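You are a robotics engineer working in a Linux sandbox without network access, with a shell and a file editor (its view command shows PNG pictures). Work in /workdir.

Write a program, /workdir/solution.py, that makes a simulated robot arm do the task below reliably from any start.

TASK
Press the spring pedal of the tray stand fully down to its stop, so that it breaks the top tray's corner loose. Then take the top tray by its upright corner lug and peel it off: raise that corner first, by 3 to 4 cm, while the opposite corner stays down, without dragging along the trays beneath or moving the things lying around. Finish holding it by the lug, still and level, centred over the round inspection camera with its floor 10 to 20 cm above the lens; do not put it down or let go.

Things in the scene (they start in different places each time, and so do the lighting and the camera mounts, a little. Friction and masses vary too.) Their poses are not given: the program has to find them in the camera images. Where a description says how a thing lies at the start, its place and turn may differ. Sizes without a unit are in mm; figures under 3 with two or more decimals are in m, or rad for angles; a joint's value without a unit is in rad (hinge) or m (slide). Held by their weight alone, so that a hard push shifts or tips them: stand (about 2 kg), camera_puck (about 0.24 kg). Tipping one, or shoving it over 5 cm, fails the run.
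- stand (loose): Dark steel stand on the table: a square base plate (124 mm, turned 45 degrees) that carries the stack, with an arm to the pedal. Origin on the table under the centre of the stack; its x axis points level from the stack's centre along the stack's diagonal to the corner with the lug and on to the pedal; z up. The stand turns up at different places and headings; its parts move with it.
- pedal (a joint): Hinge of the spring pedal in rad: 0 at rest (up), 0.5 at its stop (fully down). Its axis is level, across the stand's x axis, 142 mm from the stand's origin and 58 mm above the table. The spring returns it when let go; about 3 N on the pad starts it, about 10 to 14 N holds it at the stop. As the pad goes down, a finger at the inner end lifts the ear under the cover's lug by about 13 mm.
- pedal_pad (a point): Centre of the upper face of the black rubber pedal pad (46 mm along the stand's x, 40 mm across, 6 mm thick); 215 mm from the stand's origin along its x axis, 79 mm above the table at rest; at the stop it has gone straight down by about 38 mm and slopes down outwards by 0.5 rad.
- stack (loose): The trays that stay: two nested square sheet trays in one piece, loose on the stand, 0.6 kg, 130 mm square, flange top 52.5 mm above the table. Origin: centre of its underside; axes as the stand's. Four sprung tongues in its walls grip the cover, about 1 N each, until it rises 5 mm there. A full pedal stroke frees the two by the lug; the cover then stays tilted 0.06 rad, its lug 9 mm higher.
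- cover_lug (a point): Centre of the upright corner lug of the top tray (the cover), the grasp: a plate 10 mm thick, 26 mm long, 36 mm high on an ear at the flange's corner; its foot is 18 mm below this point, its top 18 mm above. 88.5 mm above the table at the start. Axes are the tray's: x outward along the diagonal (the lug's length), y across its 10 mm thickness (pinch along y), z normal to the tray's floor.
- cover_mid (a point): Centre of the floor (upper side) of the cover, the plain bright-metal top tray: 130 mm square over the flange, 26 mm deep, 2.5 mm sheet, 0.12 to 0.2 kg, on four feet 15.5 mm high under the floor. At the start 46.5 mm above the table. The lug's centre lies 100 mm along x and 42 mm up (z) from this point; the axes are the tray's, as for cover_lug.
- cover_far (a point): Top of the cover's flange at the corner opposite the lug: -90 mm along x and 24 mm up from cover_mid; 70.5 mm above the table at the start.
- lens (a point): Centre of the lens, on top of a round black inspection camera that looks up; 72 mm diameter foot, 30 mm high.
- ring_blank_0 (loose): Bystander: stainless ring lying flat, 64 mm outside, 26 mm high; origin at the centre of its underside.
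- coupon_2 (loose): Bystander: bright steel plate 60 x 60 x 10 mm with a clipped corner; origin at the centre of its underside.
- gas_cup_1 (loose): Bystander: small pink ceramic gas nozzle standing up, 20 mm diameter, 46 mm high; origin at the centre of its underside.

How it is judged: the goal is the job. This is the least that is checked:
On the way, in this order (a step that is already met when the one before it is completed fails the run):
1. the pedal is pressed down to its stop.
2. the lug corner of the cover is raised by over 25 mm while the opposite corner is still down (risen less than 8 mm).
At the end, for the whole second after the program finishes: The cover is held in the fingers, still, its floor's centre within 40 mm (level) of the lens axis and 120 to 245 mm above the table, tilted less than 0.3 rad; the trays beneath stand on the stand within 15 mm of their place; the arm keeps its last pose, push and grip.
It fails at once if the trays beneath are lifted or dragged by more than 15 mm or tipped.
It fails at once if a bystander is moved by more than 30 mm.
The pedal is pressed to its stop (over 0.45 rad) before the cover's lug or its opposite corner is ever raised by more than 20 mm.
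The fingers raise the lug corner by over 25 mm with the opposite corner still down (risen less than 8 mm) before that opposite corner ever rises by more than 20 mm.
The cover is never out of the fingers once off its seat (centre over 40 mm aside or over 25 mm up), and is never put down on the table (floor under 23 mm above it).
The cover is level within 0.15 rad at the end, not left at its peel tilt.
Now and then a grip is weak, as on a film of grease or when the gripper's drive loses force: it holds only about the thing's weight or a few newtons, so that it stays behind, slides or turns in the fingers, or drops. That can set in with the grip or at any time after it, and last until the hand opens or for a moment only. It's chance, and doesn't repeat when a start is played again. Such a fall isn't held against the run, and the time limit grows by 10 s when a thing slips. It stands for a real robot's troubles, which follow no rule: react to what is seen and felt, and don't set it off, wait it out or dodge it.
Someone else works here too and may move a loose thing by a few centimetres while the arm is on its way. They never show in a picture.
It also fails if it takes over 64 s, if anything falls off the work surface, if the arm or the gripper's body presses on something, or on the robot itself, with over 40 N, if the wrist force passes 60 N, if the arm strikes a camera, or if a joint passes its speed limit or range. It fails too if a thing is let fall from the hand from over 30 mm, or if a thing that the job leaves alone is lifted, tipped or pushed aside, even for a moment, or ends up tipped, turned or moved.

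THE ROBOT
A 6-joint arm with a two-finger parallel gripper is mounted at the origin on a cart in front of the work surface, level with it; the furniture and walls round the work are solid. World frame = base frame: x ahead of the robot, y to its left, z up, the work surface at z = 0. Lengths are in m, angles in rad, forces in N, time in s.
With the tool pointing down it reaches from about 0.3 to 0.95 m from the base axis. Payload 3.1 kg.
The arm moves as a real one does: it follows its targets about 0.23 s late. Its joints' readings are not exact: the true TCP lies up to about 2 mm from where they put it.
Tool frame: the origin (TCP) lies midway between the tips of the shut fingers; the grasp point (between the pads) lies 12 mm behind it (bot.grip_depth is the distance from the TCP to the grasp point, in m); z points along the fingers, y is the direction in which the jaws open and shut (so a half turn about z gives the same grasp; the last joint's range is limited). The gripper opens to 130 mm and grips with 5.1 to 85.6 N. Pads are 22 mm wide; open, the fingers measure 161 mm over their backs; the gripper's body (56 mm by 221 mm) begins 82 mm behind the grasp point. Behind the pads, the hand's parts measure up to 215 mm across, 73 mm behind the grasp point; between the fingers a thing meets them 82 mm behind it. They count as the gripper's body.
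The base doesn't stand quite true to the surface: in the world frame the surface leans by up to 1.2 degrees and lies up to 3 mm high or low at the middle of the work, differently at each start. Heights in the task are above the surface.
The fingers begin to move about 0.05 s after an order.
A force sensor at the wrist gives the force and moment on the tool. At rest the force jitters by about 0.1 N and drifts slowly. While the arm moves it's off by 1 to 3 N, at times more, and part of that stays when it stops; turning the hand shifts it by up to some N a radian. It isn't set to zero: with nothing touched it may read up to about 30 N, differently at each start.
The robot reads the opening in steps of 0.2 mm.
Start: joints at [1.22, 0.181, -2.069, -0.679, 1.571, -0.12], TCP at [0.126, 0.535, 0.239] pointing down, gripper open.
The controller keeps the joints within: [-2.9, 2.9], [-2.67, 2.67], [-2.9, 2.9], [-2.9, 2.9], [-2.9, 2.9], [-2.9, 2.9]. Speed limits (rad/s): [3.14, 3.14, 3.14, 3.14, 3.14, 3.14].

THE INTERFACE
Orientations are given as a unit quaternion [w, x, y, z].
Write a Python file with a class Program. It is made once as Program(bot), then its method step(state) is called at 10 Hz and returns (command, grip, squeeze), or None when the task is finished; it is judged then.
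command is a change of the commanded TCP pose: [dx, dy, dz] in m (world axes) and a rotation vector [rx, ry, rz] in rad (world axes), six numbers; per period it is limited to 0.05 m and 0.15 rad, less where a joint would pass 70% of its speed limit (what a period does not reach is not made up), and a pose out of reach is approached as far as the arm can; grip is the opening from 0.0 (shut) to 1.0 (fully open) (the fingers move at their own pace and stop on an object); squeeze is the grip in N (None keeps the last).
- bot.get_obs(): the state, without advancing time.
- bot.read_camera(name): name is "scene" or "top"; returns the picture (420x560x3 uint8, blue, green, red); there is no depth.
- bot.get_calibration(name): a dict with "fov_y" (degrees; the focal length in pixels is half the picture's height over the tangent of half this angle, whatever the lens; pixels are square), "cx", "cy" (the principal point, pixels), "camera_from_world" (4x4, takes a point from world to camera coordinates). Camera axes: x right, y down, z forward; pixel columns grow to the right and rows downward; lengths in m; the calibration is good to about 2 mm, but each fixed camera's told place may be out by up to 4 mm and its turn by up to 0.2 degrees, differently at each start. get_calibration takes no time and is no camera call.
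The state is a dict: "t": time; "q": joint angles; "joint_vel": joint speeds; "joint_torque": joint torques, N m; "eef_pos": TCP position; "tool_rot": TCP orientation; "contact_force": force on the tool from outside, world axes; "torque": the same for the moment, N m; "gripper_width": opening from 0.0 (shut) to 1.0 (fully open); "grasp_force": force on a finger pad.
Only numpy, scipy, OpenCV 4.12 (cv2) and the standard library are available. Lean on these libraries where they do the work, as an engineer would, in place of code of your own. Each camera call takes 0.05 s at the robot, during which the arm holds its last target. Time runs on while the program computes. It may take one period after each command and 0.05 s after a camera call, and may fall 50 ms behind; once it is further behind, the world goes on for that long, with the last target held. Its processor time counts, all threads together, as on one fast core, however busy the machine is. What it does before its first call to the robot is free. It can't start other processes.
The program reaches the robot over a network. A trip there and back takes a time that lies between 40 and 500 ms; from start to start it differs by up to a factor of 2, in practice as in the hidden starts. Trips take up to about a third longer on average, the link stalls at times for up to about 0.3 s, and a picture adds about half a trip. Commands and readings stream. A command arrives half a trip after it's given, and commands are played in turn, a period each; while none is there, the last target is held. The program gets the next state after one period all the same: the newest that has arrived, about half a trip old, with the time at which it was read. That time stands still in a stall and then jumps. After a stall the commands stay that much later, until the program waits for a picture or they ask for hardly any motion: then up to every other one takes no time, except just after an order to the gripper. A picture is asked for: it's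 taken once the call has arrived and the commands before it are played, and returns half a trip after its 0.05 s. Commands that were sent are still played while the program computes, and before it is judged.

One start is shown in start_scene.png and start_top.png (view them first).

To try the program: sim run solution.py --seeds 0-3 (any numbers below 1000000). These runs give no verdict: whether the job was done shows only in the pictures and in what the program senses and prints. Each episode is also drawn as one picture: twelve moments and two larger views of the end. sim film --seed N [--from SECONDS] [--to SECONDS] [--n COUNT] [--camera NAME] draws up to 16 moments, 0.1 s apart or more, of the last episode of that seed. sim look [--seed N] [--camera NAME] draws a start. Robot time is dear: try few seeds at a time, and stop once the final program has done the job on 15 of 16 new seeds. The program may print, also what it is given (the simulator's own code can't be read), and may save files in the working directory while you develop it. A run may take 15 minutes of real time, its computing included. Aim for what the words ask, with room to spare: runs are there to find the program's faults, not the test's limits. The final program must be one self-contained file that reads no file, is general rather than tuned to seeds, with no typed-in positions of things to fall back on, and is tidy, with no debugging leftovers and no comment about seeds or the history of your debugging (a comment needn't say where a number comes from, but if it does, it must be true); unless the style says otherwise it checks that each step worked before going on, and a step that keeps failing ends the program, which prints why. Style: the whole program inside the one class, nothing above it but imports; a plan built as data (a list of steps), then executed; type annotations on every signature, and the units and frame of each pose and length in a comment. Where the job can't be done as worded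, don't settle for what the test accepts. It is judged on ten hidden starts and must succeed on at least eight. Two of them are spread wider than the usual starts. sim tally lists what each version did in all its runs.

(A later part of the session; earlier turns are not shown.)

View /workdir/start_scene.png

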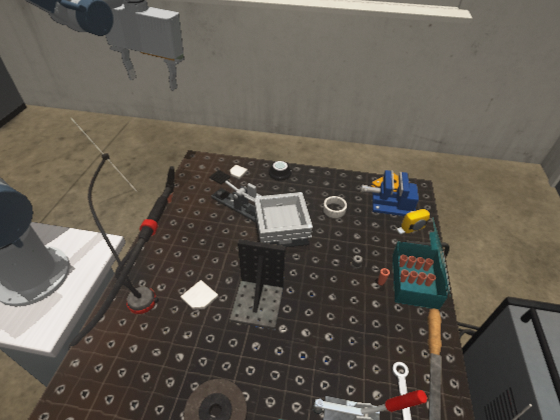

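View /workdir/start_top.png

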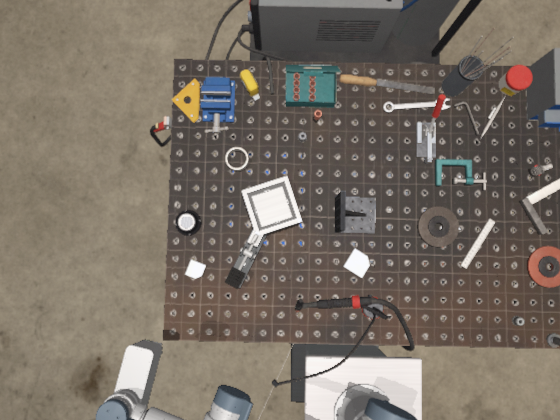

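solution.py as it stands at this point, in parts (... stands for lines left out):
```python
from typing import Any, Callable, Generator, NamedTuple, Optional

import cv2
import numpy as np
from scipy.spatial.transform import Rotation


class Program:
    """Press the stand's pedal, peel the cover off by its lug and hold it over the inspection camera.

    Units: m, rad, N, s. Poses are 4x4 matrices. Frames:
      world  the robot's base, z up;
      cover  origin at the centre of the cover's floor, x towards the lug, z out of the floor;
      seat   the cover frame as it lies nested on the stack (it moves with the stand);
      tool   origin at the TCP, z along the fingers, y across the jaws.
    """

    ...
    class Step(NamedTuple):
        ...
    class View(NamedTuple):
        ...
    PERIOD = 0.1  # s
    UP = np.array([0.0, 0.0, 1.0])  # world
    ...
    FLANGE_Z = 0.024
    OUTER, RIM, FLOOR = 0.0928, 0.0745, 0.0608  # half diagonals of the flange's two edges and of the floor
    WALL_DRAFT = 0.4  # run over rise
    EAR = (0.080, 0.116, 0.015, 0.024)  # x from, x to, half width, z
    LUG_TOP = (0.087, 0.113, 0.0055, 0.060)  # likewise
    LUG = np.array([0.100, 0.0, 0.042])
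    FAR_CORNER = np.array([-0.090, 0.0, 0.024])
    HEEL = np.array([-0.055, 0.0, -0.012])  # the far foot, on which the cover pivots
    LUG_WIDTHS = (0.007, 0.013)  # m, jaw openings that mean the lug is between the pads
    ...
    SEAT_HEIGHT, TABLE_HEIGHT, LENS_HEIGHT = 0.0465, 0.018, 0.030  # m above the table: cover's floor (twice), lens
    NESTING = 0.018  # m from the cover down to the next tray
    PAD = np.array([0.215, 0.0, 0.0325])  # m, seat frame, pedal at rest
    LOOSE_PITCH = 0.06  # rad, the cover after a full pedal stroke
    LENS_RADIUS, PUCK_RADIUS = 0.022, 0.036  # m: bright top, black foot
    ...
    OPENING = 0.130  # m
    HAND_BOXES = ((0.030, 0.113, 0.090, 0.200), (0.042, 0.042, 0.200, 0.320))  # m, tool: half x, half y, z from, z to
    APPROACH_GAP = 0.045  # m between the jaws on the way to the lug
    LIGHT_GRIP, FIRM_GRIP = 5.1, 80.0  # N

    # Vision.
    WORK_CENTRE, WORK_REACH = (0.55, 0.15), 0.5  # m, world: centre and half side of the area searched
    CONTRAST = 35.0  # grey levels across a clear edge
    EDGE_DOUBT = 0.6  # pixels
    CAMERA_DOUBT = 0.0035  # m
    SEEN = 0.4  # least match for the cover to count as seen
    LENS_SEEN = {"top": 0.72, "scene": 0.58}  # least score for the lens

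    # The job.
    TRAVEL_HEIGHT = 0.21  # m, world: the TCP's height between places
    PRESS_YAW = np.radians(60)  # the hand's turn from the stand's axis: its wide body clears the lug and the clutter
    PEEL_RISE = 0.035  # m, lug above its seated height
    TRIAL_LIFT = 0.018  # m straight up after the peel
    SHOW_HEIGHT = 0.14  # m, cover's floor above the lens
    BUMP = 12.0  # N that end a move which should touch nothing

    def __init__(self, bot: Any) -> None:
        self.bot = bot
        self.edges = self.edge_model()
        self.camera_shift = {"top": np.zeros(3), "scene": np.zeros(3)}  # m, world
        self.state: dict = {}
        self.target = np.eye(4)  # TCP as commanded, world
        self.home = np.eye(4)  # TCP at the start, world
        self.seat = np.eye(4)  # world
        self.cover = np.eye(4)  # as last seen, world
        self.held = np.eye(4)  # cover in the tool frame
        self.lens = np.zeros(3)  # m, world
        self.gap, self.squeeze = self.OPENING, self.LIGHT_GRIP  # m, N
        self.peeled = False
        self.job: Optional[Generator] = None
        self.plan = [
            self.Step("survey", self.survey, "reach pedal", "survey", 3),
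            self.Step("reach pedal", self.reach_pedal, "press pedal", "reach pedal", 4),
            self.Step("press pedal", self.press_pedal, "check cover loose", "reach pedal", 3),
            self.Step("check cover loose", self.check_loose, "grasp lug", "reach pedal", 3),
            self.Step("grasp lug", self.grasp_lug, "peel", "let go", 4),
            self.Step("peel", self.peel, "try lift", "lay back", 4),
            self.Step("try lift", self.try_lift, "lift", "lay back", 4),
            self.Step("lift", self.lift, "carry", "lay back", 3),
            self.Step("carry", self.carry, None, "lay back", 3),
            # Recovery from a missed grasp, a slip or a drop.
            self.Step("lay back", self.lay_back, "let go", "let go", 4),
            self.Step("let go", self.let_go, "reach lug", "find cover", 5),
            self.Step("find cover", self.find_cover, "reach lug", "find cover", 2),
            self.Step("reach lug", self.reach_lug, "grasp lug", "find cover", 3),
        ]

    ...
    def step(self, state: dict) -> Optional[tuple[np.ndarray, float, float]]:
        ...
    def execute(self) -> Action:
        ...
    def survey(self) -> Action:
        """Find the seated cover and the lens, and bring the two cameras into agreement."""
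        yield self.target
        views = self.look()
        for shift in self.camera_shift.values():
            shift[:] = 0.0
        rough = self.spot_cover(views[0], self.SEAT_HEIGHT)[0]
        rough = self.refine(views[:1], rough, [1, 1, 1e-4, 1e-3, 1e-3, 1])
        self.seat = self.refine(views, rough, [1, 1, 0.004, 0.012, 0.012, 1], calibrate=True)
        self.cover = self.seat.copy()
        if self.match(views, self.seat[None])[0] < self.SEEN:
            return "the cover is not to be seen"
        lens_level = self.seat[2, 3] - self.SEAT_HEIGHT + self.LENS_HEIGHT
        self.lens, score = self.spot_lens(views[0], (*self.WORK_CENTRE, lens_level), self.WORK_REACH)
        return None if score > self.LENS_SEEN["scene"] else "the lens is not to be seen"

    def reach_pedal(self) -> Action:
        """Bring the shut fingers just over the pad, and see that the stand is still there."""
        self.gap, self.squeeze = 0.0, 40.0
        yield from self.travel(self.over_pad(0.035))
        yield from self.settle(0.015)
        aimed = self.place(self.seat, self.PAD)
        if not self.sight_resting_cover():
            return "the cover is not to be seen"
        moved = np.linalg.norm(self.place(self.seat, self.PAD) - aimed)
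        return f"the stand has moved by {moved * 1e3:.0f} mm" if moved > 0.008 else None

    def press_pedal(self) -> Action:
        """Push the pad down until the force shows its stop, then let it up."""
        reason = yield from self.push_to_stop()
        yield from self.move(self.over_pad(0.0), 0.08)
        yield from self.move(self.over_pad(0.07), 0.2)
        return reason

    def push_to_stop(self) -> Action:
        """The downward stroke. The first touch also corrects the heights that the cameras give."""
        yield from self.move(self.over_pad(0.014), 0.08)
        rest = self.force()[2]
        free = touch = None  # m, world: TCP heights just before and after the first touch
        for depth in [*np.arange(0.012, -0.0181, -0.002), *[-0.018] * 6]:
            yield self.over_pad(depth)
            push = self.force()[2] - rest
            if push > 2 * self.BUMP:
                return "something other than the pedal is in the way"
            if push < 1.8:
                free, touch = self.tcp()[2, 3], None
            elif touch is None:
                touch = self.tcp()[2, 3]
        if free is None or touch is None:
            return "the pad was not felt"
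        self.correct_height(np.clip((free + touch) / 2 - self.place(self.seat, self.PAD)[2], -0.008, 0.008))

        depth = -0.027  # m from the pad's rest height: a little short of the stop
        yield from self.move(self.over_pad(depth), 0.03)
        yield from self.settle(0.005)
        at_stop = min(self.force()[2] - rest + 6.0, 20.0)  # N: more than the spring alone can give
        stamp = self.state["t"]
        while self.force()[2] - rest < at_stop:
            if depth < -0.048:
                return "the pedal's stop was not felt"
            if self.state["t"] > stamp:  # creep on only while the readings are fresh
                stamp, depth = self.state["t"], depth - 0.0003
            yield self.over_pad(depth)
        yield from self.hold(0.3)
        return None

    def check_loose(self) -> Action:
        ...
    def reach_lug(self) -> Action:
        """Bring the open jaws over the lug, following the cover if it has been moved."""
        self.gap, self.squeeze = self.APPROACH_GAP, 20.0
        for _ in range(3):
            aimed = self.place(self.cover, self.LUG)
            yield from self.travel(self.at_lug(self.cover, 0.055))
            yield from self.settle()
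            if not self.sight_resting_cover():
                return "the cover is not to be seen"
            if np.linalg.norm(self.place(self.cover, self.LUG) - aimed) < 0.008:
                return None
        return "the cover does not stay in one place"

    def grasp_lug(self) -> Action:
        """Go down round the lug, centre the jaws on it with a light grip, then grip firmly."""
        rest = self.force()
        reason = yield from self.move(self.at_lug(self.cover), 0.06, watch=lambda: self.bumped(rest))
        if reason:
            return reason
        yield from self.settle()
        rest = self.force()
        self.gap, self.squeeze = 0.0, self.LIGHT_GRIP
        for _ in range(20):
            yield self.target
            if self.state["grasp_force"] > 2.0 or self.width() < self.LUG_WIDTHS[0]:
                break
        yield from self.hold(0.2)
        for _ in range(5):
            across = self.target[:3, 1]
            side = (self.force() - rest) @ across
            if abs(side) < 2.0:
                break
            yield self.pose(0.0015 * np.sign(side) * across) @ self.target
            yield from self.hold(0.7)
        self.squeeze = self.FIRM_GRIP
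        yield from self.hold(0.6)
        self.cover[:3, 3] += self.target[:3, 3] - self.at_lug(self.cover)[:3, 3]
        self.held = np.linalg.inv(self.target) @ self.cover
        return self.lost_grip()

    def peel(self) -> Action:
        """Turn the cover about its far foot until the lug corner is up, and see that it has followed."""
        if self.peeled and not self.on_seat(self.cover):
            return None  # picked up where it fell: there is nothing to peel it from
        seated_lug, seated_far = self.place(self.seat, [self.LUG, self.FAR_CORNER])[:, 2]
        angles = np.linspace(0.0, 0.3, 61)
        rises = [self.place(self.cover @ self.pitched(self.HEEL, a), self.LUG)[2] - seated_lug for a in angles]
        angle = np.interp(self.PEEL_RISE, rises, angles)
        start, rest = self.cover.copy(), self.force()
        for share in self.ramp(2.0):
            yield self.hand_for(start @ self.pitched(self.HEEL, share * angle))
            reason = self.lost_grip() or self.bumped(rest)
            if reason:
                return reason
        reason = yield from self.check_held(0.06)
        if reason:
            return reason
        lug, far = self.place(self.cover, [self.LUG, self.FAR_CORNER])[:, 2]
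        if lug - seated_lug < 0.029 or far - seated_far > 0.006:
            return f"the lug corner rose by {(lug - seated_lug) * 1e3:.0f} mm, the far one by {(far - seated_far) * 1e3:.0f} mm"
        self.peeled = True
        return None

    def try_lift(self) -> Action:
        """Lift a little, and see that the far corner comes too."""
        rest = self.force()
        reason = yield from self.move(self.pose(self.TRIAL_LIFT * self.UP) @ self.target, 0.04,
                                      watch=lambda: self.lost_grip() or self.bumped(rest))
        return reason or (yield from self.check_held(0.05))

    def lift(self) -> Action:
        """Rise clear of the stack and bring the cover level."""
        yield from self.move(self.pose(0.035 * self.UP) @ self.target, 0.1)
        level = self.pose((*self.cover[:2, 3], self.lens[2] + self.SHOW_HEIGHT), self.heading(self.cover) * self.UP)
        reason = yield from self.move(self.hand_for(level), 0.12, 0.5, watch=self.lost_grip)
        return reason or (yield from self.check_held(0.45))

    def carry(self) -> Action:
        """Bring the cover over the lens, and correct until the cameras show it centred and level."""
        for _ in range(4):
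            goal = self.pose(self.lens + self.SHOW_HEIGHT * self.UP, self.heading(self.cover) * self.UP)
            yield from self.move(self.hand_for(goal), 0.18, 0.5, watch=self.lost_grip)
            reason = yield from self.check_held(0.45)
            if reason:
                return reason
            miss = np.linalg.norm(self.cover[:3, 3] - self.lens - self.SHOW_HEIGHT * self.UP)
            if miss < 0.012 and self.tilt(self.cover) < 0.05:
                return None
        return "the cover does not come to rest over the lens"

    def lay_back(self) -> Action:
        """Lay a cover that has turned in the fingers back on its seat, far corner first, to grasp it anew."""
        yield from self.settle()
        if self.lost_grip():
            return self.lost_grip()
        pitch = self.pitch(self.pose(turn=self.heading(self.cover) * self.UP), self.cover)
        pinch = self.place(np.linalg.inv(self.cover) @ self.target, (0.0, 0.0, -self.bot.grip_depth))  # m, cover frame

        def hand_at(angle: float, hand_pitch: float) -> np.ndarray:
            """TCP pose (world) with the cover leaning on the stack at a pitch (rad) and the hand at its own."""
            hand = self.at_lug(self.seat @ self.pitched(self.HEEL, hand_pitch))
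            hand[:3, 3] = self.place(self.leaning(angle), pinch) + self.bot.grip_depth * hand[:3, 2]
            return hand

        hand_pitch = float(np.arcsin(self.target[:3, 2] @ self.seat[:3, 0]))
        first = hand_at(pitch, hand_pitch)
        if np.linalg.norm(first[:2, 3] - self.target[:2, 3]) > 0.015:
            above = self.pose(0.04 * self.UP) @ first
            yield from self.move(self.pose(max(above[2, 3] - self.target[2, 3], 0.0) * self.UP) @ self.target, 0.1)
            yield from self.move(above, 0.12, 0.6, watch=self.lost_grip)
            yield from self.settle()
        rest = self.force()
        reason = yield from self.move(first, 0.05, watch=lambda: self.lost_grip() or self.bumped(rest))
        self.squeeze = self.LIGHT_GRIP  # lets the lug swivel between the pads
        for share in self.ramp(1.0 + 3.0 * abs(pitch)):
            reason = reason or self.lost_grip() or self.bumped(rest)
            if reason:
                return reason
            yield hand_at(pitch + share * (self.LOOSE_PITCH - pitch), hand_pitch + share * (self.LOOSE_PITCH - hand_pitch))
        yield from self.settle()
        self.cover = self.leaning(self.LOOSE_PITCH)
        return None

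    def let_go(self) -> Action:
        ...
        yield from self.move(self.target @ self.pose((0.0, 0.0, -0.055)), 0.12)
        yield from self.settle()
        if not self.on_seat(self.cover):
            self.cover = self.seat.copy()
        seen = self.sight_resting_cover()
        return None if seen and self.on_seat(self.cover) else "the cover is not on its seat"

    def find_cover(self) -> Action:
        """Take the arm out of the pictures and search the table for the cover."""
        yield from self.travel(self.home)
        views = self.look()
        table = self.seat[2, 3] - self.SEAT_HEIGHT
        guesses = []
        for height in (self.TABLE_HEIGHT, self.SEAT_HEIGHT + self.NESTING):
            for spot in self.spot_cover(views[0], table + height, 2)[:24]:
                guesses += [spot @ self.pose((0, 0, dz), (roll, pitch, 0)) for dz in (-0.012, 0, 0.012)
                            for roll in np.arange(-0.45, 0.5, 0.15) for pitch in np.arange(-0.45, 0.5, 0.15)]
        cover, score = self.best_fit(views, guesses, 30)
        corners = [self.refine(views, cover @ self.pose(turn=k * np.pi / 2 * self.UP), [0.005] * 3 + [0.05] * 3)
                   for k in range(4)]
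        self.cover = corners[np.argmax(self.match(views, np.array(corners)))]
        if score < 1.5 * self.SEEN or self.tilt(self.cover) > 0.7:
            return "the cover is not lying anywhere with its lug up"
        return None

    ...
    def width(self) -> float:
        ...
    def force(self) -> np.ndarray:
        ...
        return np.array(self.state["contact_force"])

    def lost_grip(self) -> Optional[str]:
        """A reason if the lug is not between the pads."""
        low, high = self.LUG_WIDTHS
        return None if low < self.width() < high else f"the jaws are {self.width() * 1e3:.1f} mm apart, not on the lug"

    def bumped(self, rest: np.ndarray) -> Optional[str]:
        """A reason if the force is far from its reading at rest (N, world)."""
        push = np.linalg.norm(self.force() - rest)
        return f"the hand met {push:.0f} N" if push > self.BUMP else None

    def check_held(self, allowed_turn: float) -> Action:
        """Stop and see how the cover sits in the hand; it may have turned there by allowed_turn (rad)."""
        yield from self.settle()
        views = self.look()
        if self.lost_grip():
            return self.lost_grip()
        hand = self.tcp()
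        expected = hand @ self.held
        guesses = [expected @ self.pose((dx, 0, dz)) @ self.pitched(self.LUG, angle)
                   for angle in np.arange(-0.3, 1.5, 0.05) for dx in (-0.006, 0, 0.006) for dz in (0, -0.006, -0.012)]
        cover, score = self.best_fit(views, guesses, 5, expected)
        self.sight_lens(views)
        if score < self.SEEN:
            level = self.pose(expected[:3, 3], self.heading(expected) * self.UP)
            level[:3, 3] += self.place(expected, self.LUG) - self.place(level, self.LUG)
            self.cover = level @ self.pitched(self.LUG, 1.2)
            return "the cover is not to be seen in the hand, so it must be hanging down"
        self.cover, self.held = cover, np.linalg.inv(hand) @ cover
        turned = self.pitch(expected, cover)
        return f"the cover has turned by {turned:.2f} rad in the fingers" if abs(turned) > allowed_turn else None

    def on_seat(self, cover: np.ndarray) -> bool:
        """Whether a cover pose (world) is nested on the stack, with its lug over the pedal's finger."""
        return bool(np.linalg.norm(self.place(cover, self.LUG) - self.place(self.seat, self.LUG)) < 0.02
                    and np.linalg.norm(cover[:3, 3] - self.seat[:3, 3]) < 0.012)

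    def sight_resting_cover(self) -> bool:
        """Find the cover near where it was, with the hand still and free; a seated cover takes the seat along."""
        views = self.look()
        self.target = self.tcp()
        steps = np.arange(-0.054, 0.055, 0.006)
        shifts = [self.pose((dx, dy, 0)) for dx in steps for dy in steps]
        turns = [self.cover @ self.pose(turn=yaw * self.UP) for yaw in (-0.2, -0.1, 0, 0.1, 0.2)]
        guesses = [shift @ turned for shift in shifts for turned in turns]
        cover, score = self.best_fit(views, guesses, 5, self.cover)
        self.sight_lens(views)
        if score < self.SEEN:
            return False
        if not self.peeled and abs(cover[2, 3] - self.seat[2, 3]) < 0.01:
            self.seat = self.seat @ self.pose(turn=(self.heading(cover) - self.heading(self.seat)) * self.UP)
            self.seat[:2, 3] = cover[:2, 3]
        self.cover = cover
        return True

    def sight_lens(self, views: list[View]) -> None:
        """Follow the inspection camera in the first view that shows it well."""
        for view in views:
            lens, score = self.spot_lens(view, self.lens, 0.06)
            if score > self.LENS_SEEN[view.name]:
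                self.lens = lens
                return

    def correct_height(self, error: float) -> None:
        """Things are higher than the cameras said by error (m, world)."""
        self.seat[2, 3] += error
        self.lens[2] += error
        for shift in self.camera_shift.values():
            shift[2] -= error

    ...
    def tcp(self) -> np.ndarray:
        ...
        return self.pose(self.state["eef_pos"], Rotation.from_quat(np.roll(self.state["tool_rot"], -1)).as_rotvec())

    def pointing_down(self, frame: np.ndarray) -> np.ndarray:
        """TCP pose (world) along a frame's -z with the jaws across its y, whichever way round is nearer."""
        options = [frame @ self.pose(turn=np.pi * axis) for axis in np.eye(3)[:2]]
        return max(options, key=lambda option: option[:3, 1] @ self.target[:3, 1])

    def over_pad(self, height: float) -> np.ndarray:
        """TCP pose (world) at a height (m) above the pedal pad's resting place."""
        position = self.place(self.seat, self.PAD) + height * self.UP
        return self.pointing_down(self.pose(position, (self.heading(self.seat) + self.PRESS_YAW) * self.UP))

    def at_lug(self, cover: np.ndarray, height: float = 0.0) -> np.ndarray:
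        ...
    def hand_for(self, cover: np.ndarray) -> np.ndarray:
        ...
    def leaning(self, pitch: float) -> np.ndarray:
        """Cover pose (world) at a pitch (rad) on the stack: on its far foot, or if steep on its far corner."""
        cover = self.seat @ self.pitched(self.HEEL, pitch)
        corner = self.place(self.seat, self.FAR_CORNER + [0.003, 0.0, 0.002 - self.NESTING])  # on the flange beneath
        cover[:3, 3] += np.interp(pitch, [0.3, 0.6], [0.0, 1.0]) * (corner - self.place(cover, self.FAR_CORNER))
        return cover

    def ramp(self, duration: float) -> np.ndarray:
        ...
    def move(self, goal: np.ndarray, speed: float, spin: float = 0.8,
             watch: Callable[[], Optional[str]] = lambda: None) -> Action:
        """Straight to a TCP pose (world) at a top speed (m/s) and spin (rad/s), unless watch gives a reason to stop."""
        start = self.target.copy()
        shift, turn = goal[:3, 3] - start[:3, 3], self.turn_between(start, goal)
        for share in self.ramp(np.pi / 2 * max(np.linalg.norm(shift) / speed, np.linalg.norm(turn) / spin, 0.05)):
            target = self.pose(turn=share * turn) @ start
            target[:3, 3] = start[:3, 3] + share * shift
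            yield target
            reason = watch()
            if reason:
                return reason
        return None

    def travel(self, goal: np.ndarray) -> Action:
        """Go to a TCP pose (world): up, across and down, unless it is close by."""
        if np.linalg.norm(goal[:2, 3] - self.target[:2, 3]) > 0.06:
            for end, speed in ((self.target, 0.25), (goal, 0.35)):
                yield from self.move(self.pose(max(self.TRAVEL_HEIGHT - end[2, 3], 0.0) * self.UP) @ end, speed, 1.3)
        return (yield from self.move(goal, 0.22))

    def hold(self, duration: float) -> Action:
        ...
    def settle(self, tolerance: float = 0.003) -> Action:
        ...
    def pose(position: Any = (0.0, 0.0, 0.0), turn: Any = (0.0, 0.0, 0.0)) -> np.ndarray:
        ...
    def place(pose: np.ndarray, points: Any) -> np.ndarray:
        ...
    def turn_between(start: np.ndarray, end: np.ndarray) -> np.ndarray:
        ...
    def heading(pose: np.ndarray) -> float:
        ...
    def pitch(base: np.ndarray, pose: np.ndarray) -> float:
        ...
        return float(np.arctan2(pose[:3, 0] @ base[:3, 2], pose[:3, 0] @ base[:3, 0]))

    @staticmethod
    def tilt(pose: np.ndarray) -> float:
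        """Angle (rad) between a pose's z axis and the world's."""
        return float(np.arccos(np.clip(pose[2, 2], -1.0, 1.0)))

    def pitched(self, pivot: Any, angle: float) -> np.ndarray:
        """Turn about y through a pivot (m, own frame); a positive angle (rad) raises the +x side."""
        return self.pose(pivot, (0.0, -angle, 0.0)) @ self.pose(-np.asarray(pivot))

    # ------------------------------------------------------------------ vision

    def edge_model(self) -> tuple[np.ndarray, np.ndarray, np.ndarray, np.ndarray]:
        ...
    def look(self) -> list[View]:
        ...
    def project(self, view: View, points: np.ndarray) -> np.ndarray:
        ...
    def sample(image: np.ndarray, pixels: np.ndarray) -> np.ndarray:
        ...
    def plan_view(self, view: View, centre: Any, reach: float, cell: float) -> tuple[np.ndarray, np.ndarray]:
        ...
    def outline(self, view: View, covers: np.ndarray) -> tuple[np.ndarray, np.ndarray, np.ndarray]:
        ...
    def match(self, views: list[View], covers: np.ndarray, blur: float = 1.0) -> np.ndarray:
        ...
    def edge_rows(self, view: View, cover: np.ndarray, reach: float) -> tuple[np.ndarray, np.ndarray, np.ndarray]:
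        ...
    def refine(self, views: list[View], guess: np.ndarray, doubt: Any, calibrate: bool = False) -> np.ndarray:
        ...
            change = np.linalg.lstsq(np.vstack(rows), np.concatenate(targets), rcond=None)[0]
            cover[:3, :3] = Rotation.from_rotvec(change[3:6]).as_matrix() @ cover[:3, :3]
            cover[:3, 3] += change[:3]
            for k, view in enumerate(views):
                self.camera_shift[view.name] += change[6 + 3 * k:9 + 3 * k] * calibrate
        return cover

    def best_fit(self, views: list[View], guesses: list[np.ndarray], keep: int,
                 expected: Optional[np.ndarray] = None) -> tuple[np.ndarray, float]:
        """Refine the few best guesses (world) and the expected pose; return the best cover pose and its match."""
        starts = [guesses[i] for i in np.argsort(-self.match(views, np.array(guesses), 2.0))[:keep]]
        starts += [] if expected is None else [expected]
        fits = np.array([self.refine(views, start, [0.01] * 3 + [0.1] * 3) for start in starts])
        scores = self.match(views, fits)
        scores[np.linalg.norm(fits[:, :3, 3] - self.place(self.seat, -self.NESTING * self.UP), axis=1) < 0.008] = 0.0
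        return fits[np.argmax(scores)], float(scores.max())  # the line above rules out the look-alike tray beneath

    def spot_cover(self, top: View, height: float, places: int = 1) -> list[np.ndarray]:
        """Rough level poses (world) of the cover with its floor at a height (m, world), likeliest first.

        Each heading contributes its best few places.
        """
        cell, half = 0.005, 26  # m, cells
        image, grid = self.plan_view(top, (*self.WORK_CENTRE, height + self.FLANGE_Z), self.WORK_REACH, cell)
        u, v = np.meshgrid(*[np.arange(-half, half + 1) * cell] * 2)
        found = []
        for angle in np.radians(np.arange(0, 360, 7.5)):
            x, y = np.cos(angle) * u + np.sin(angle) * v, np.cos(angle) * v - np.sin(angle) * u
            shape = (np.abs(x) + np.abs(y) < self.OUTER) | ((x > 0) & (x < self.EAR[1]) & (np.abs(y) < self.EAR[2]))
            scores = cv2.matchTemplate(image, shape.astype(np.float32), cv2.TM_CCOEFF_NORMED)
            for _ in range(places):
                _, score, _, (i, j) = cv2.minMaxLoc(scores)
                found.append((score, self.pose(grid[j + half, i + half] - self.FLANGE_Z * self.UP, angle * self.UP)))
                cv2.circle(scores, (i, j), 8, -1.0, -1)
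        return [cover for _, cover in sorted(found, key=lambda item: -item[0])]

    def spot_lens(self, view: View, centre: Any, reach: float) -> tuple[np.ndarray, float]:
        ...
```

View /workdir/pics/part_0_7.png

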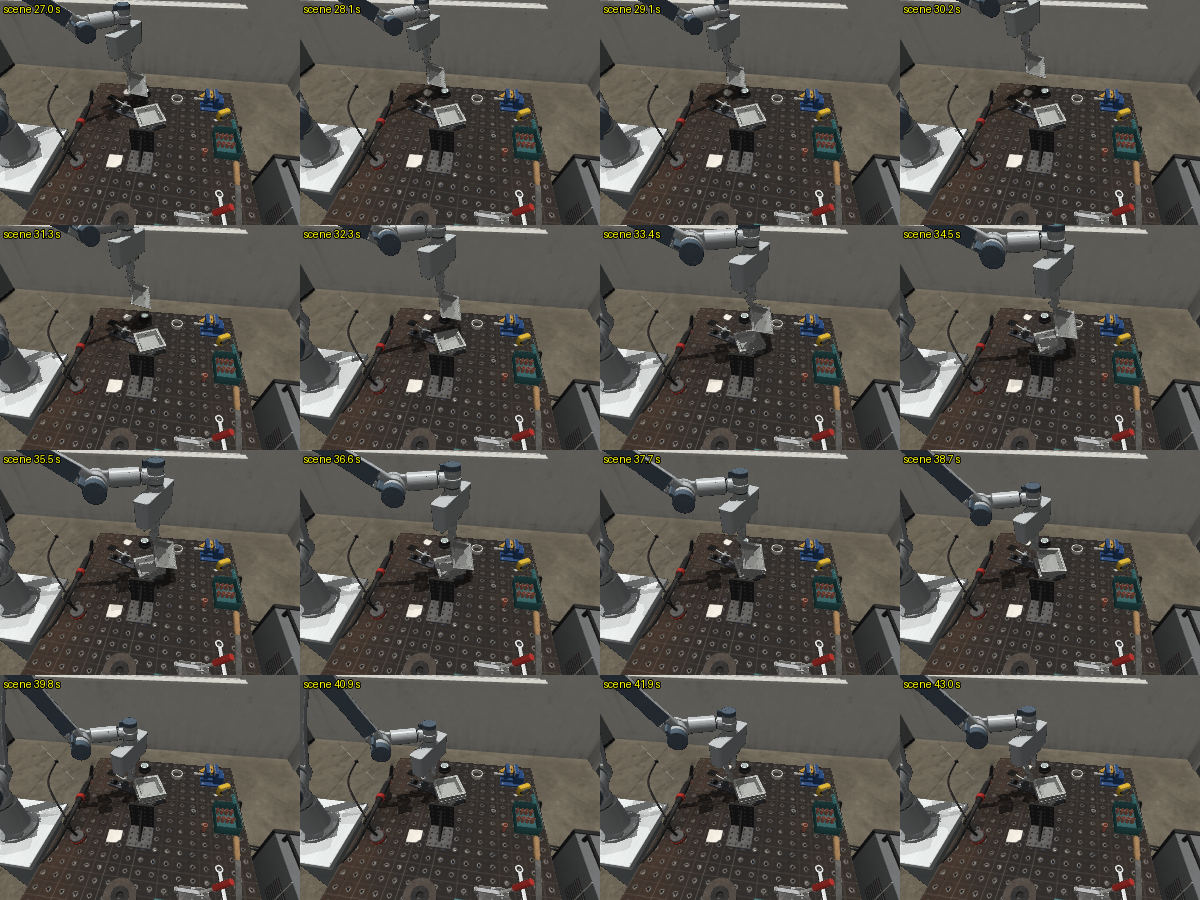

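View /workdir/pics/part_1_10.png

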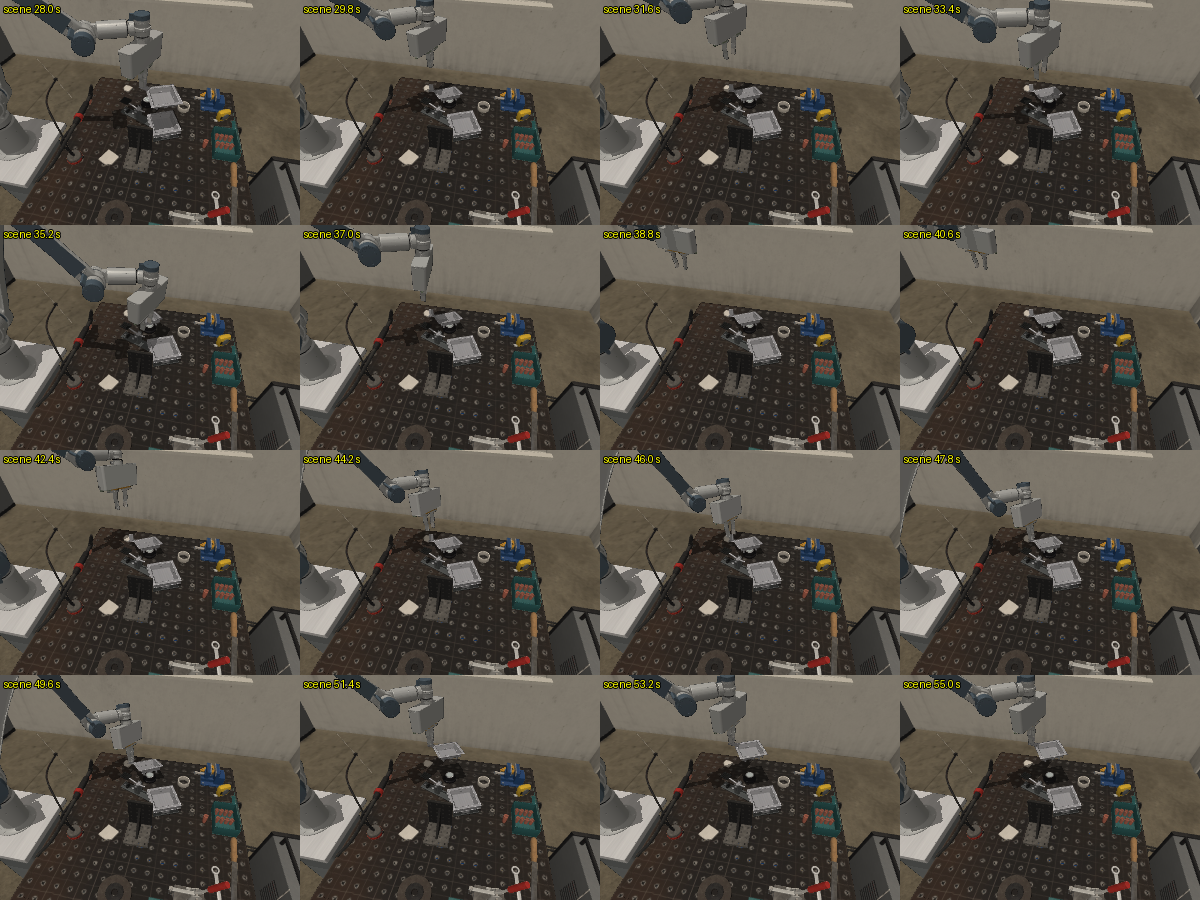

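```bash
cd /workdir; python - <<'E'
s=open('solution.py').read()
def R(a,b,n=1):
    global s
    assert s.count(a)>=1,a
    assert n==0 or s.count(a)==n,(a,s.count(a))
    s=s.replace(a,b)
def B(a,b,new):
    global s
    i=s.index(a);j=s.index(b,i);s=s[:i]+new+s[j:]
R('from typing import','from functools import partial\nfrom typing import')
R('''    Units: m, rad, N, s. Poses are 4x4 matrices. Frames:''','''    Units throughout, also of bare numbers: m, rad, N, s. Poses are 4x4 matrices. Frames:''')
R('''    LENS_SEEN = {"top": 0.72, "scene": 0.58}  # least score for the lens''','''    LENS_SEEN = 0.52  # least score for the lens''')
R('self.LENS_SEEN["scene"]','self.LENS_SEEN')
B('    PRESS_YAW =','    PEEL_RISE','''    PEDAL_HOVER, LUG_HOVER = 0.035, 0.055  # m above the pad and the lug's centre, for a last look
    MOVED = 0.008  # m, world: a thing this far from where the hand was sent has to be approached anew
''')
R('''    BUMP = 12.0''','''    HANGING_PITCH = 1.2  # rad, the cover hanging freely from its lug
    BUMP = 12.0''')
R('''        self.held = np.eye(4)  # cover in the tool frame
''','''        self.held = np.eye(4)  # cover in the tool frame, as last seen
        self.grasp = np.eye(4)  # TCP in the cover frame, as grasped
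        self.press_yaw = 0.0  # rad, world: the hand's heading on the pedal
''')
B('        self.gap, self.squeeze = 0.0, 40.0','    def press_pedal','''        self.gap, self.squeeze = 0.0, 40.0
        aimed = self.place(self.seat, self.PAD)  # m, world
        # The hand's long body lies about square to the arm, away from the clutter towards the robot's base,
        # but at least 30 degrees off the stand's axis, so that it comes down beside the lug.
        across = (np.arctan2(aimed[1], aimed[0]) + np.radians(100) - self.heading(self.seat)) % np.pi
        self.press_yaw = self.heading(self.seat) + np.clip(across, np.pi / 6, 5 * np.pi / 6) - np.pi / 2
        yield from self.travel(self.over_pad(self.PEDAL_HOVER))
        yield from self.settle(0.015)
        if not self.sight_resting_cover():
            return "the cover is not to be seen"
        moved = np.linalg.norm(self.place(self.seat, self.PAD) - aimed)  # m
        return f"the stand has moved by {moved * 1e3:.0f} mm" if moved > self.MOVED else None

''')
R('(self.heading(self.seat) + self.PRESS_YAW) * self.UP','self.press_yaw * self.UP')
R('''        rest = self.force()[2]
''','''        rest = self.force()
''')
R('''*[-0.018] * 6]:''','''*[-0.018] * 6]:  # m from the pad's rest height''')
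R('''            push = self.force()[2] - rest
            if push > 2 * self.BUMP:
                return "something other than the pedal is in the way"
            if push < 1.8:''','''            push = (self.force() - rest)[2]
            if push > 2 * self.BUMP:
                return "something other than the pedal is in the way"
            if push < 1.8:''')
R('''        yield from self.move(self.over_pad(depth), 0.03)
''','''        reason = yield from self.move(self.over_pad(depth), 0.03, watch=partial(self.bumped, rest, 2 * self.BUMP))
        if reason:
            return reason
''')
R('min(self.force()[2] - rest + 6.0','min((self.force() - rest)[2] + 6.0')
R('while self.force()[2] - rest < at_stop','while (self.force() - rest)[2] < at_stop')
R('''            aimed = self.place(self.cover, self.LUG)
            yield from self.travel(self.at_lug(self.cover, 0.055))''','''            aimed = self.place(self.cover, self.LUG)  # m, world
            yield from self.travel(self.at_lug(self.cover, self.LUG_HOVER))''')
R('self.LUG) - aimed) < 0.008','self.LUG) - aimed) < self.MOVED')
B('''        rest = self.force()
        reason = yield from self.move(self.at_lug''','''        self.gap, self.squeeze = 0.0, self.LIGHT_GRIP''','''        aimed = self.cover  # world
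        reason = yield from self.move(self.at_lug(aimed), 0.06, watch=partial(self.bumped, self.force(), self.BUMP))
        if reason:
            return reason
        yield from self.settle()
        if not self.sight_resting_cover():
            return "the cover is not to be seen"
        if np.linalg.norm(self.place(self.cover, self.LUG) - self.place(aimed, self.LUG)) > self.MOVED:
            return "the lug has moved"
        rest = self.force()
''')
R('''        self.cover[:3, 3] += self.target[:3, 3] - self.at_lug(self.cover)[:3, 3]
        self.held = np.linalg.inv(self.target) @ self.cover
''','''        self.grasp = np.linalg.inv(aimed) @ self.at_lug(aimed)
        self.held = np.linalg.inv(self.grasp)
        self.cover = self.target @ self.held
''')
R('''        seated_lug, seated_far = self.place(self.seat, [self.LUG, self.FAR_CORNER])[:, 2]
''','''        seated_lug, seated_far = self.place(self.seat, [self.LUG, self.FAR_CORNER])[:, 2]  # m, world heights
''')
R('''            reason = self.lost_grip() or self.bumped(rest)
''','''            reason = self.trouble(rest)
''')
B('        lug, far = self.place(self.cover','        self.peeled = True','''        lug, far = self.place(self.cover, [self.LUG, self.FAR_CORNER])[:, 2] - [seated_lug, seated_far]  # m, risen
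        if lug < 0.029 or far > 0.006:
            return f"the lug corner rose by {lug * 1e3:.0f} mm, the far one by {far * 1e3:.0f} mm"
''')
B('''        rest = self.force()
        reason = yield from self.move(self.pose(self.TRIAL''','        return reason or (yield from self.check_held(0.05))','''        raised = self.pose(self.TRIAL_LIFT * self.UP) @ self.target  # TCP, world
        reason = yield from self.move(raised, 0.04, watch=partial(self.trouble, self.force()))
''')
R('''        level = self.pose((*self.cover[:2, 3], self.lens[2] + self.SHOW_HEIGHT), self.heading(self.cover) * self.UP)
        reason = yield from self.move(self.hand_for(level), 0.12''','''        goal = self.level((*self.cover[:2, 3], self.lens[2] + self.SHOW_HEIGHT), self.cover)  # cover, world
        reason = yield from self.move(self.hand_for(goal), 0.12''')
R('''self.pose(self.lens + self.SHOW_HEIGHT * self.UP, self.heading(self.cover) * self.UP)''','''self.level(self.lens + self.SHOW_HEIGHT * self.UP, self.cover)  # cover, world''')
R('self.SHOW_HEIGHT * self.UP)\n            if miss','self.SHOW_HEIGHT * self.UP)  # m\n            if miss')
B('        pitch = self.pitch(self.pose(turn=self.heading','    def find_cover','''        cover = self.target @ self.held  # world
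        level = self.level(cover[:3, 3], cover)  # world
        pitch, hand_pitch = self.pitch(level, cover), self.pitch(level, self.target @ np.linalg.inv(self.grasp))
        pinch = self.place(np.linalg.inv(self.held), -self.bot.grip_depth * self.UP)  # m, cover frame
        first = self.hand_leaning(pinch, pitch, hand_pitch)  # TCP, world
        if np.linalg.norm(first[:2, 3] - self.target[:2, 3]) > 0.015:
            above = self.pose(0.04 * self.UP) @ first  # TCP, world
            yield from self.move(self.raised_to(self.target, above[2, 3]), 0.12)
            yield from self.move(above, 0.16, 0.6, watch=self.lost_grip)
            yield from self.settle()
        rest = self.force()
        reason = yield from self.move(first, 0.05, watch=partial(self.trouble, rest))
        self.squeeze = self.LIGHT_GRIP  # lets the lug swivel between the pads
        for share in self.ramp(1.0 + 3.0 * abs(pitch)):
            reason = reason or self.trouble(rest)
            if reason:
                return reason
            angles = (1 - share) * np.array([pitch, hand_pitch]) + share * self.LOOSE_PITCH
            yield self.hand_leaning(pinch, *angles)
        yield from self.settle()
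        return None

    def let_go(self) -> Action:
        """Open, back off the lug, and see whether the cover lies on its seat."""
        self.gap, self.squeeze = self.APPROACH_GAP, 20.0
        over_seat = np.linalg.norm(self.target[:3, 3] - self.place(self.seat, self.LUG)) < 0.07
        yield from self.hold(0.4)
        yield from self.move(self.target @ self.pose(-self.LUG_HOVER * self.UP), 0.12)
        if not over_seat:
            return "the cover has left the fingers away from its seat"
        yield from self.settle()
        self.cover = self.leaning(self.LOOSE_PITCH)
        return None if self.sight_resting_cover() and self.on_seat(self.cover) else "the cover is not on its seat"

''')
B('        table = self.seat[2, 3] - self.SEAT_HEIGHT\n','        if score < 1.5','''        table = self.seat[2, 3] - self.SEAT_HEIGHT  # m, world height
        leans = np.arange(-0.45, 0.5, 0.15)
        lies = [self.pose(dz * self.UP, (roll, pitch, 0))
                for dz in (-0.012, 0.0, 0.012) for roll in leans for pitch in leans]  # in a level cover's frame
        spots = [spot for height in (self.TABLE_HEIGHT, self.SEAT_HEIGHT + self.NESTING)
                 for spot in self.spot_cover(views[0], table + height, 2)[:16]]  # world
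        cover, _ = self.best_fit(views, [spot @ lie for spot in spots for lie in lies], 20, self.seat)
        corners = [cover @ self.pose(turn=k * np.pi / 2 * self.UP) for k in range(4)]  # the lug may be at any
        self.cover, score = self.best_fit(views, corners, 4, cover)
''')
B('    def bumped(','    def check_held','''    def bumped(self, rest: np.ndarray, limit: float) -> Optional[str]:
        """A reason if the force is further than a limit (N) from its reading at rest (N, world)."""
        push = np.linalg.norm(self.force() - rest)
        return f"the hand met {push:.0f} N" if push > limit else None

    def trouble(self, rest: np.ndarray) -> Optional[str]:
        """A reason if the lug is lost or the force has left its reading at rest (N, world)."""
        return self.lost_grip() or self.bumped(rest, self.BUMP)

''')
B('        hand = self.tcp()\n        expected','    def on_seat','''        hand = self.tcp()  # world
        expected = hand @ self.held  # cover, world
        slid = [hand @ np.linalg.inv(self.grasp) @ self.pose((dx, 0, dz))
                for dx in (-0.006, 0, 0.006) for dz in (0, -0.006, -0.012)]  # cover, world
        swings = [self.pitched(self.LUG, angle) for angle in np.arange(-0.3, 1.5, 0.05)]
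        cover, score = self.best_fit(views, [place @ swing for place in slid for swing in swings], 5, expected)
        if score < self.SEEN:
            swing = self.HANGING_PITCH - self.pitch(self.level(expected[:3, 3], expected), expected)
            self.held = self.held @ self.pitched(self.LUG, swing)
            return "the cover's top is not to be seen, so it is taken to hang down from the fingers"
        self.cover, self.held = cover, np.linalg.inv(hand) @ cover
        self.sight_lens(views)
        turned = self.pitch(expected, cover)
        return f"the cover has turned by {turned:.2f} rad in the fingers" if abs(turned) > allowed_turn else None

''')
R('steps = np.arange(-0.054, 0.055, 0.006)','steps = np.arange(-0.054, 0.055, 0.006)  # m, world')
B('''        """Follow the inspection camera''','    def correct_height','''        """Follow the inspection camera in the view that shows it best, if any shows it."""
        places, scores = zip(*[self.spot_lens(view, self.lens, 0.06) for view in views])
        if max(scores) > self.LENS_SEEN:
            self.lens = places[np.argmax(scores)]

''')
B('''        """TCP pose (world) along a frame's -z''','    def over_pad','''        """TCP pose (world) along a frame's -z with the jaws across its y.

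        Of the two ways round, it prefers the tool's x pointing away from the base, which is the middle of the
        last joint's range, and the way the hand is already turned.
        """
        outward = np.r_[frame[:2, 3], 0.0] / np.linalg.norm(frame[:2, 3])
        keeps_x = frame[:3, 0] @ (outward + 0.6 * self.target[:3, 0]) > 0
        return frame @ self.pose(turn=(np.pi, 0.0, 0.0) if keeps_x else (0.0, np.pi, 0.0))

''')
R('''    def ramp(''','''    def hand_leaning(self, pinch: np.ndarray, pitch: float, hand_pitch: float) -> np.ndarray:
        """TCP pose (world) at its own pitch (rad), pinching a point (m, cover frame) of the leaning cover."""
        hand = self.leaning(hand_pitch) @ self.grasp
        hand[:3, 3] = self.place(self.leaning(pitch), pinch) + self.bot.grip_depth * hand[:3, 2]
        return hand

    def raised_to(self, pose: np.ndarray, height: float) -> np.ndarray:
        """A pose (world) moved straight up to a height (m, world), if it is lower."""
        return self.pose(max(height - pose[2, 3], 0.0) * self.UP) @ pose

    def ramp(''')
R('self.pose(max(self.TRAVEL_HEIGHT - end[2, 3], 0.0) * self.UP) @ end','self.raised_to(end, self.TRAVEL_HEIGHT)')
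R('''  # on the flange beneath''','''  # m, world: flange beneath''')
R('watch: Callable[[], Optional[str]] = lambda: None','watch: Optional[Callable[[], Optional[str]]] = None')
R('reason = watch()','reason = watch() if watch else None')
R('''    def pitched(self''','''    def level(self, position: Any, like: np.ndarray) -> np.ndarray:
        """Level pose (world) at a position (m, world) with the heading of another pose (world)."""
        return self.pose(position, self.heading(like) * self.UP)

    def pitched(self''')
B('    def best_fit','    def spot_cover','''    def best_fit(self, views: list[View], guesses: list[np.ndarray], keep: int,
                 expected: np.ndarray) -> tuple[np.ndarray, float]:
        """Refine the expected pose and the few best guesses (world); return the best cover pose and its match."""
        starts = [expected] + [guesses[i] for i in np.argsort(-self.match(views, np.array(guesses), 2.0))[:keep]]
        fits = np.array([self.refine(views, start, [0.01] * 3 + [0.1] * 3) for start in starts])
        scores = self.match(views, fits)
        centres = self.place(np.linalg.inv(self.seat), fits[:, :3, 3])  # m, seat frame
        tray_beneath = (np.linalg.norm(centres[:, :2], axis=1) < 0.06) & (centres[:, 2] < -0.006)  # it looks alike
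        scores[tray_beneath] = 0.0
        return fits[np.argmax(scores)], float(scores.max())

''')
R('''        found = []
''','''        found, merits = [], []
''')
R('''found.append((score, self.pose(grid[j + half, i + half] - self.FLANGE_Z * self.UP, angle * self.UP)))''','''found.append(self.pose(grid[j + half, i + half] - self.FLANGE_Z * self.UP, angle * self.UP))
                merits.append(score)''')
R('[cover for _, cover in sorted(found, key=lambda item: -item[0])]','[found[i] for i in np.argsort(merits)[::-1]]')
open('solution.py','w').write(s)
E
grep -n lambda solution.py; awk 'length>120{print FILENAME":"NR": "length}' solution.py
python mkdev.py "('lift',9,999,0.0)"; sim run dev.py --seeds 12;  python mkdev.py "('carry',4,4,0.12)"; sim run dev.py --seeds 13;  python mkdev.py "('carry',8,1,0.0)"; sim run dev.py --seeds 14
```

```text
solution.py:690: 122
seed 12: ran (51.42 s, 3.88 s of it while the program computed)
  peaks (forces smoothed over 0.04 s; joint_speed as a share of its limit): {'wrist_N': 18.9, 'joint_speed': 0.32}
  printed:
    /workdir/data/r6896.pkl
    26.2 s: 'lift' failed: the cover has turned by 0.72 rad in the fingers
    49.8 s: the cover is held over the lens.
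    survey@0.0 Lt0.81/698 reach pedal@0.3 [m0.92 p-0.009 lug-1 far1 d0.2] Lt0.81/0 Ls0.62/4 press pedal@3.5 dz2.6 check cover loose@12.3 [m0.95 p0.056 lug9 far-2 d3.4] Lt0.40/3 Ls0.62/2 grasp lug@15.4 [m0.96 p0.057 lug9 far-2 d0.1] Lt0.39/4 Ls0.62/0 peel@19.7 [m0.89 p0.242 lug36 far-10 d1.4] Lt0.65/4 Ls0.66/2 try lift@22.3 [m0.81 p0.245 lug54 far8 d0.2] Lt0.64/6 Ls0.61/4 lift@23.9 [m0.43 p0.741 lug123 far-2 d80.7] Lt0.38/25 Ls0.44/71 lay back@26.2 let go@32.8 [m0.91 p-0.071 lug-2 far12 d4.6] Lt0.40/0 Ls0.62/4 reach lug@35.0 [m0.94 p-0.069 lug-2 far11 d0.2] Lt0.35/3 Ls0.61/2 grasp lug@36.7 [m0.94 p-0.067 lug-2 far11 d0.0] Lt0.45/2 Ls0.61/0 peel@40.8 [m0.87 p0.179 lug36 far2 d0.9] Lt0.43/6 Ls0.65/2 try lift@43.4 [m0.83 p0.173 lug53 far21 d0.0] Lt0.41/4 Ls0.63/3 lift@45.1 [m0.89 p0.028 lug126 far120 d0.5] Lt0.34/26 Ls0.35/48 carry@47.3 [m0.94 p0.022 lug125 far121 d1.2] Lt0.37/65 Ls0.63/3
seed 12 drawn, picture: /workdir/pics/film_25_12.png
1 run
seed 13: ran (48.88 s, 4.02 s of it while the program computed)
  peaks (forces smoothed over 0.04 s; joint_speed as a share of its limit): {'wrist_N': 20.24, 'joint_speed': 0.3}; upsets: ['camera_puck was moved 32 mm at 2.3 s']
  printed:
    /workdir/data/r8832.pkl
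    28.4 s: 'carry' failed: the jaws are 0.5 mm apart, not on the lug
    28.7 s: 'lay back' failed: the jaws are 0.5 mm apart, not on the lug
    29.9 s: 'let go' failed: the cover has left the fingers away from its seat
    47.4 s: the cover is held over the lens.
    survey@0.0 Lt0.84/675 reach pedal@0.4 [m0.92 p0.003 lug0 far-0 d0.1] Lt0.84/32 Ls0.41/27 press pedal@3.9 dz0.8 check cover loose@12.4 [m0.89 p0.062 lug9 far-2 d1.0] Lt0.34/2 Ls0.39/6 grasp lug@15.8 [m0.88 p0.061 lug9 far-2 d0.0] Lt0.33/2 Ls0.40/4 peel@20.0 [m0.88 p0.251 lug36 far-10 d1.5] Lt0.78/0 Ls0.39/61 try lift@22.9 [m0.82 p0.248 lug54 far8 d0.5] Lt0.77/0 Ls0.46/4 lift@24.6 [m0.88 p0.002 lug123 far123 d0.8] Lt0.30/52 Ls0.61/3 carry@26.9 lay back@28.4 let go@28.7 find cover@29.9 [m0.82 p0.264 lug35 far-11 d17.2] [m0.82 p0.264 lug35 far-11 d0.1] reach lug@32.5 [m0.90 p0.267 lug35 far-11 d0.2] Lt0.76/3 Ls0.28/62 grasp lug@37.2 [m0.88 p0.265 lug34 far-12 d0.6] Lt0.57/3 Ls0.35/72 peel@41.2 try lift@41.2 [m0.92 p0.269 lug53 far6 d2.7] Lt0.55/0 Ls0.27/32 lift@42.8 [m0.87 p-0.000 lug123 far124 d1.1] Lt0.30/44 Ls0.67/0 carry@45.5 [m0.89 p0.002 lug124 far124 d0.8] Lt0.32/16 Ls0.69/3
seed 13 drawn, picture: /workdir/pics/film_26_13.png
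1 run
seed 14: ran (51.52 s, 3.12 s of it while the program computed)
  peaks (forces smoothed over 0.04 s; joint_speed as a share of its limit): {'wrist_N': 20.04, 'joint_speed': 0.29}
  printed:
    /workdir/data/r2873.pkl
    22.1 s: 'peel' failed: the cover's top is not to be seen, so it is taken to hang down from the fingers
    50.0 s: the cover is held over the lens.
    survey@0.0 Lt0.84/603 reach pedal@0.3 [m0.89 p-0.003 lug-0 far0 d0.1] Lt0.80/0 Ls0.69/3 press pedal@4.0 dz-1.6 check cover loose@12.9 [m0.62 p0.057 lug9 far-2 d1.7] Lt0.54/4 Ls0.53/4 grasp lug@15.4 [m0.74 p0.052 lug8 far-2 d0.4] Lt0.39/0 Ls0.38/85 peel@19.4 [m0.36 p0.227 lug33 far-9 d4.4] lay back@22.1 let go@32.5 [m0.63 p-0.013 lug2 far5 d5.4] Lt0.54/0 Ls0.60/2 reach lug@34.5 [m0.71 p-0.013 lug2 far5 d0.2] Lt0.37/0 Ls0.49/2 grasp lug@36.1 [m0.86 p-0.017 lug1 far5 d0.2] Lt0.35/0 Ls0.30/85 peel@40.0 [m0.42 p0.209 lug35 far-4 d2.9] Lt0.82/0 Ls0.58/2 try lift@42.6 [m0.45 p0.203 lug52 far14 d0.9] Lt0.83/0 Ls0.65/2 lift@44.1 [m0.70 p0.009 lug124 far122 d0.9] Lt0.49/2 Ls0.77/0 carry@46.3 [m0.58 p0.223 lug120 far79 d27.3] Lt0.36/33 Ls0.83/0 [m0.83 p0.031 lug130 far124 d4.2] Lt0.29/48 Ls0.82/0
seed 14 drawn, picture: /workdir/pics/film_27_14.png
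1 run
```

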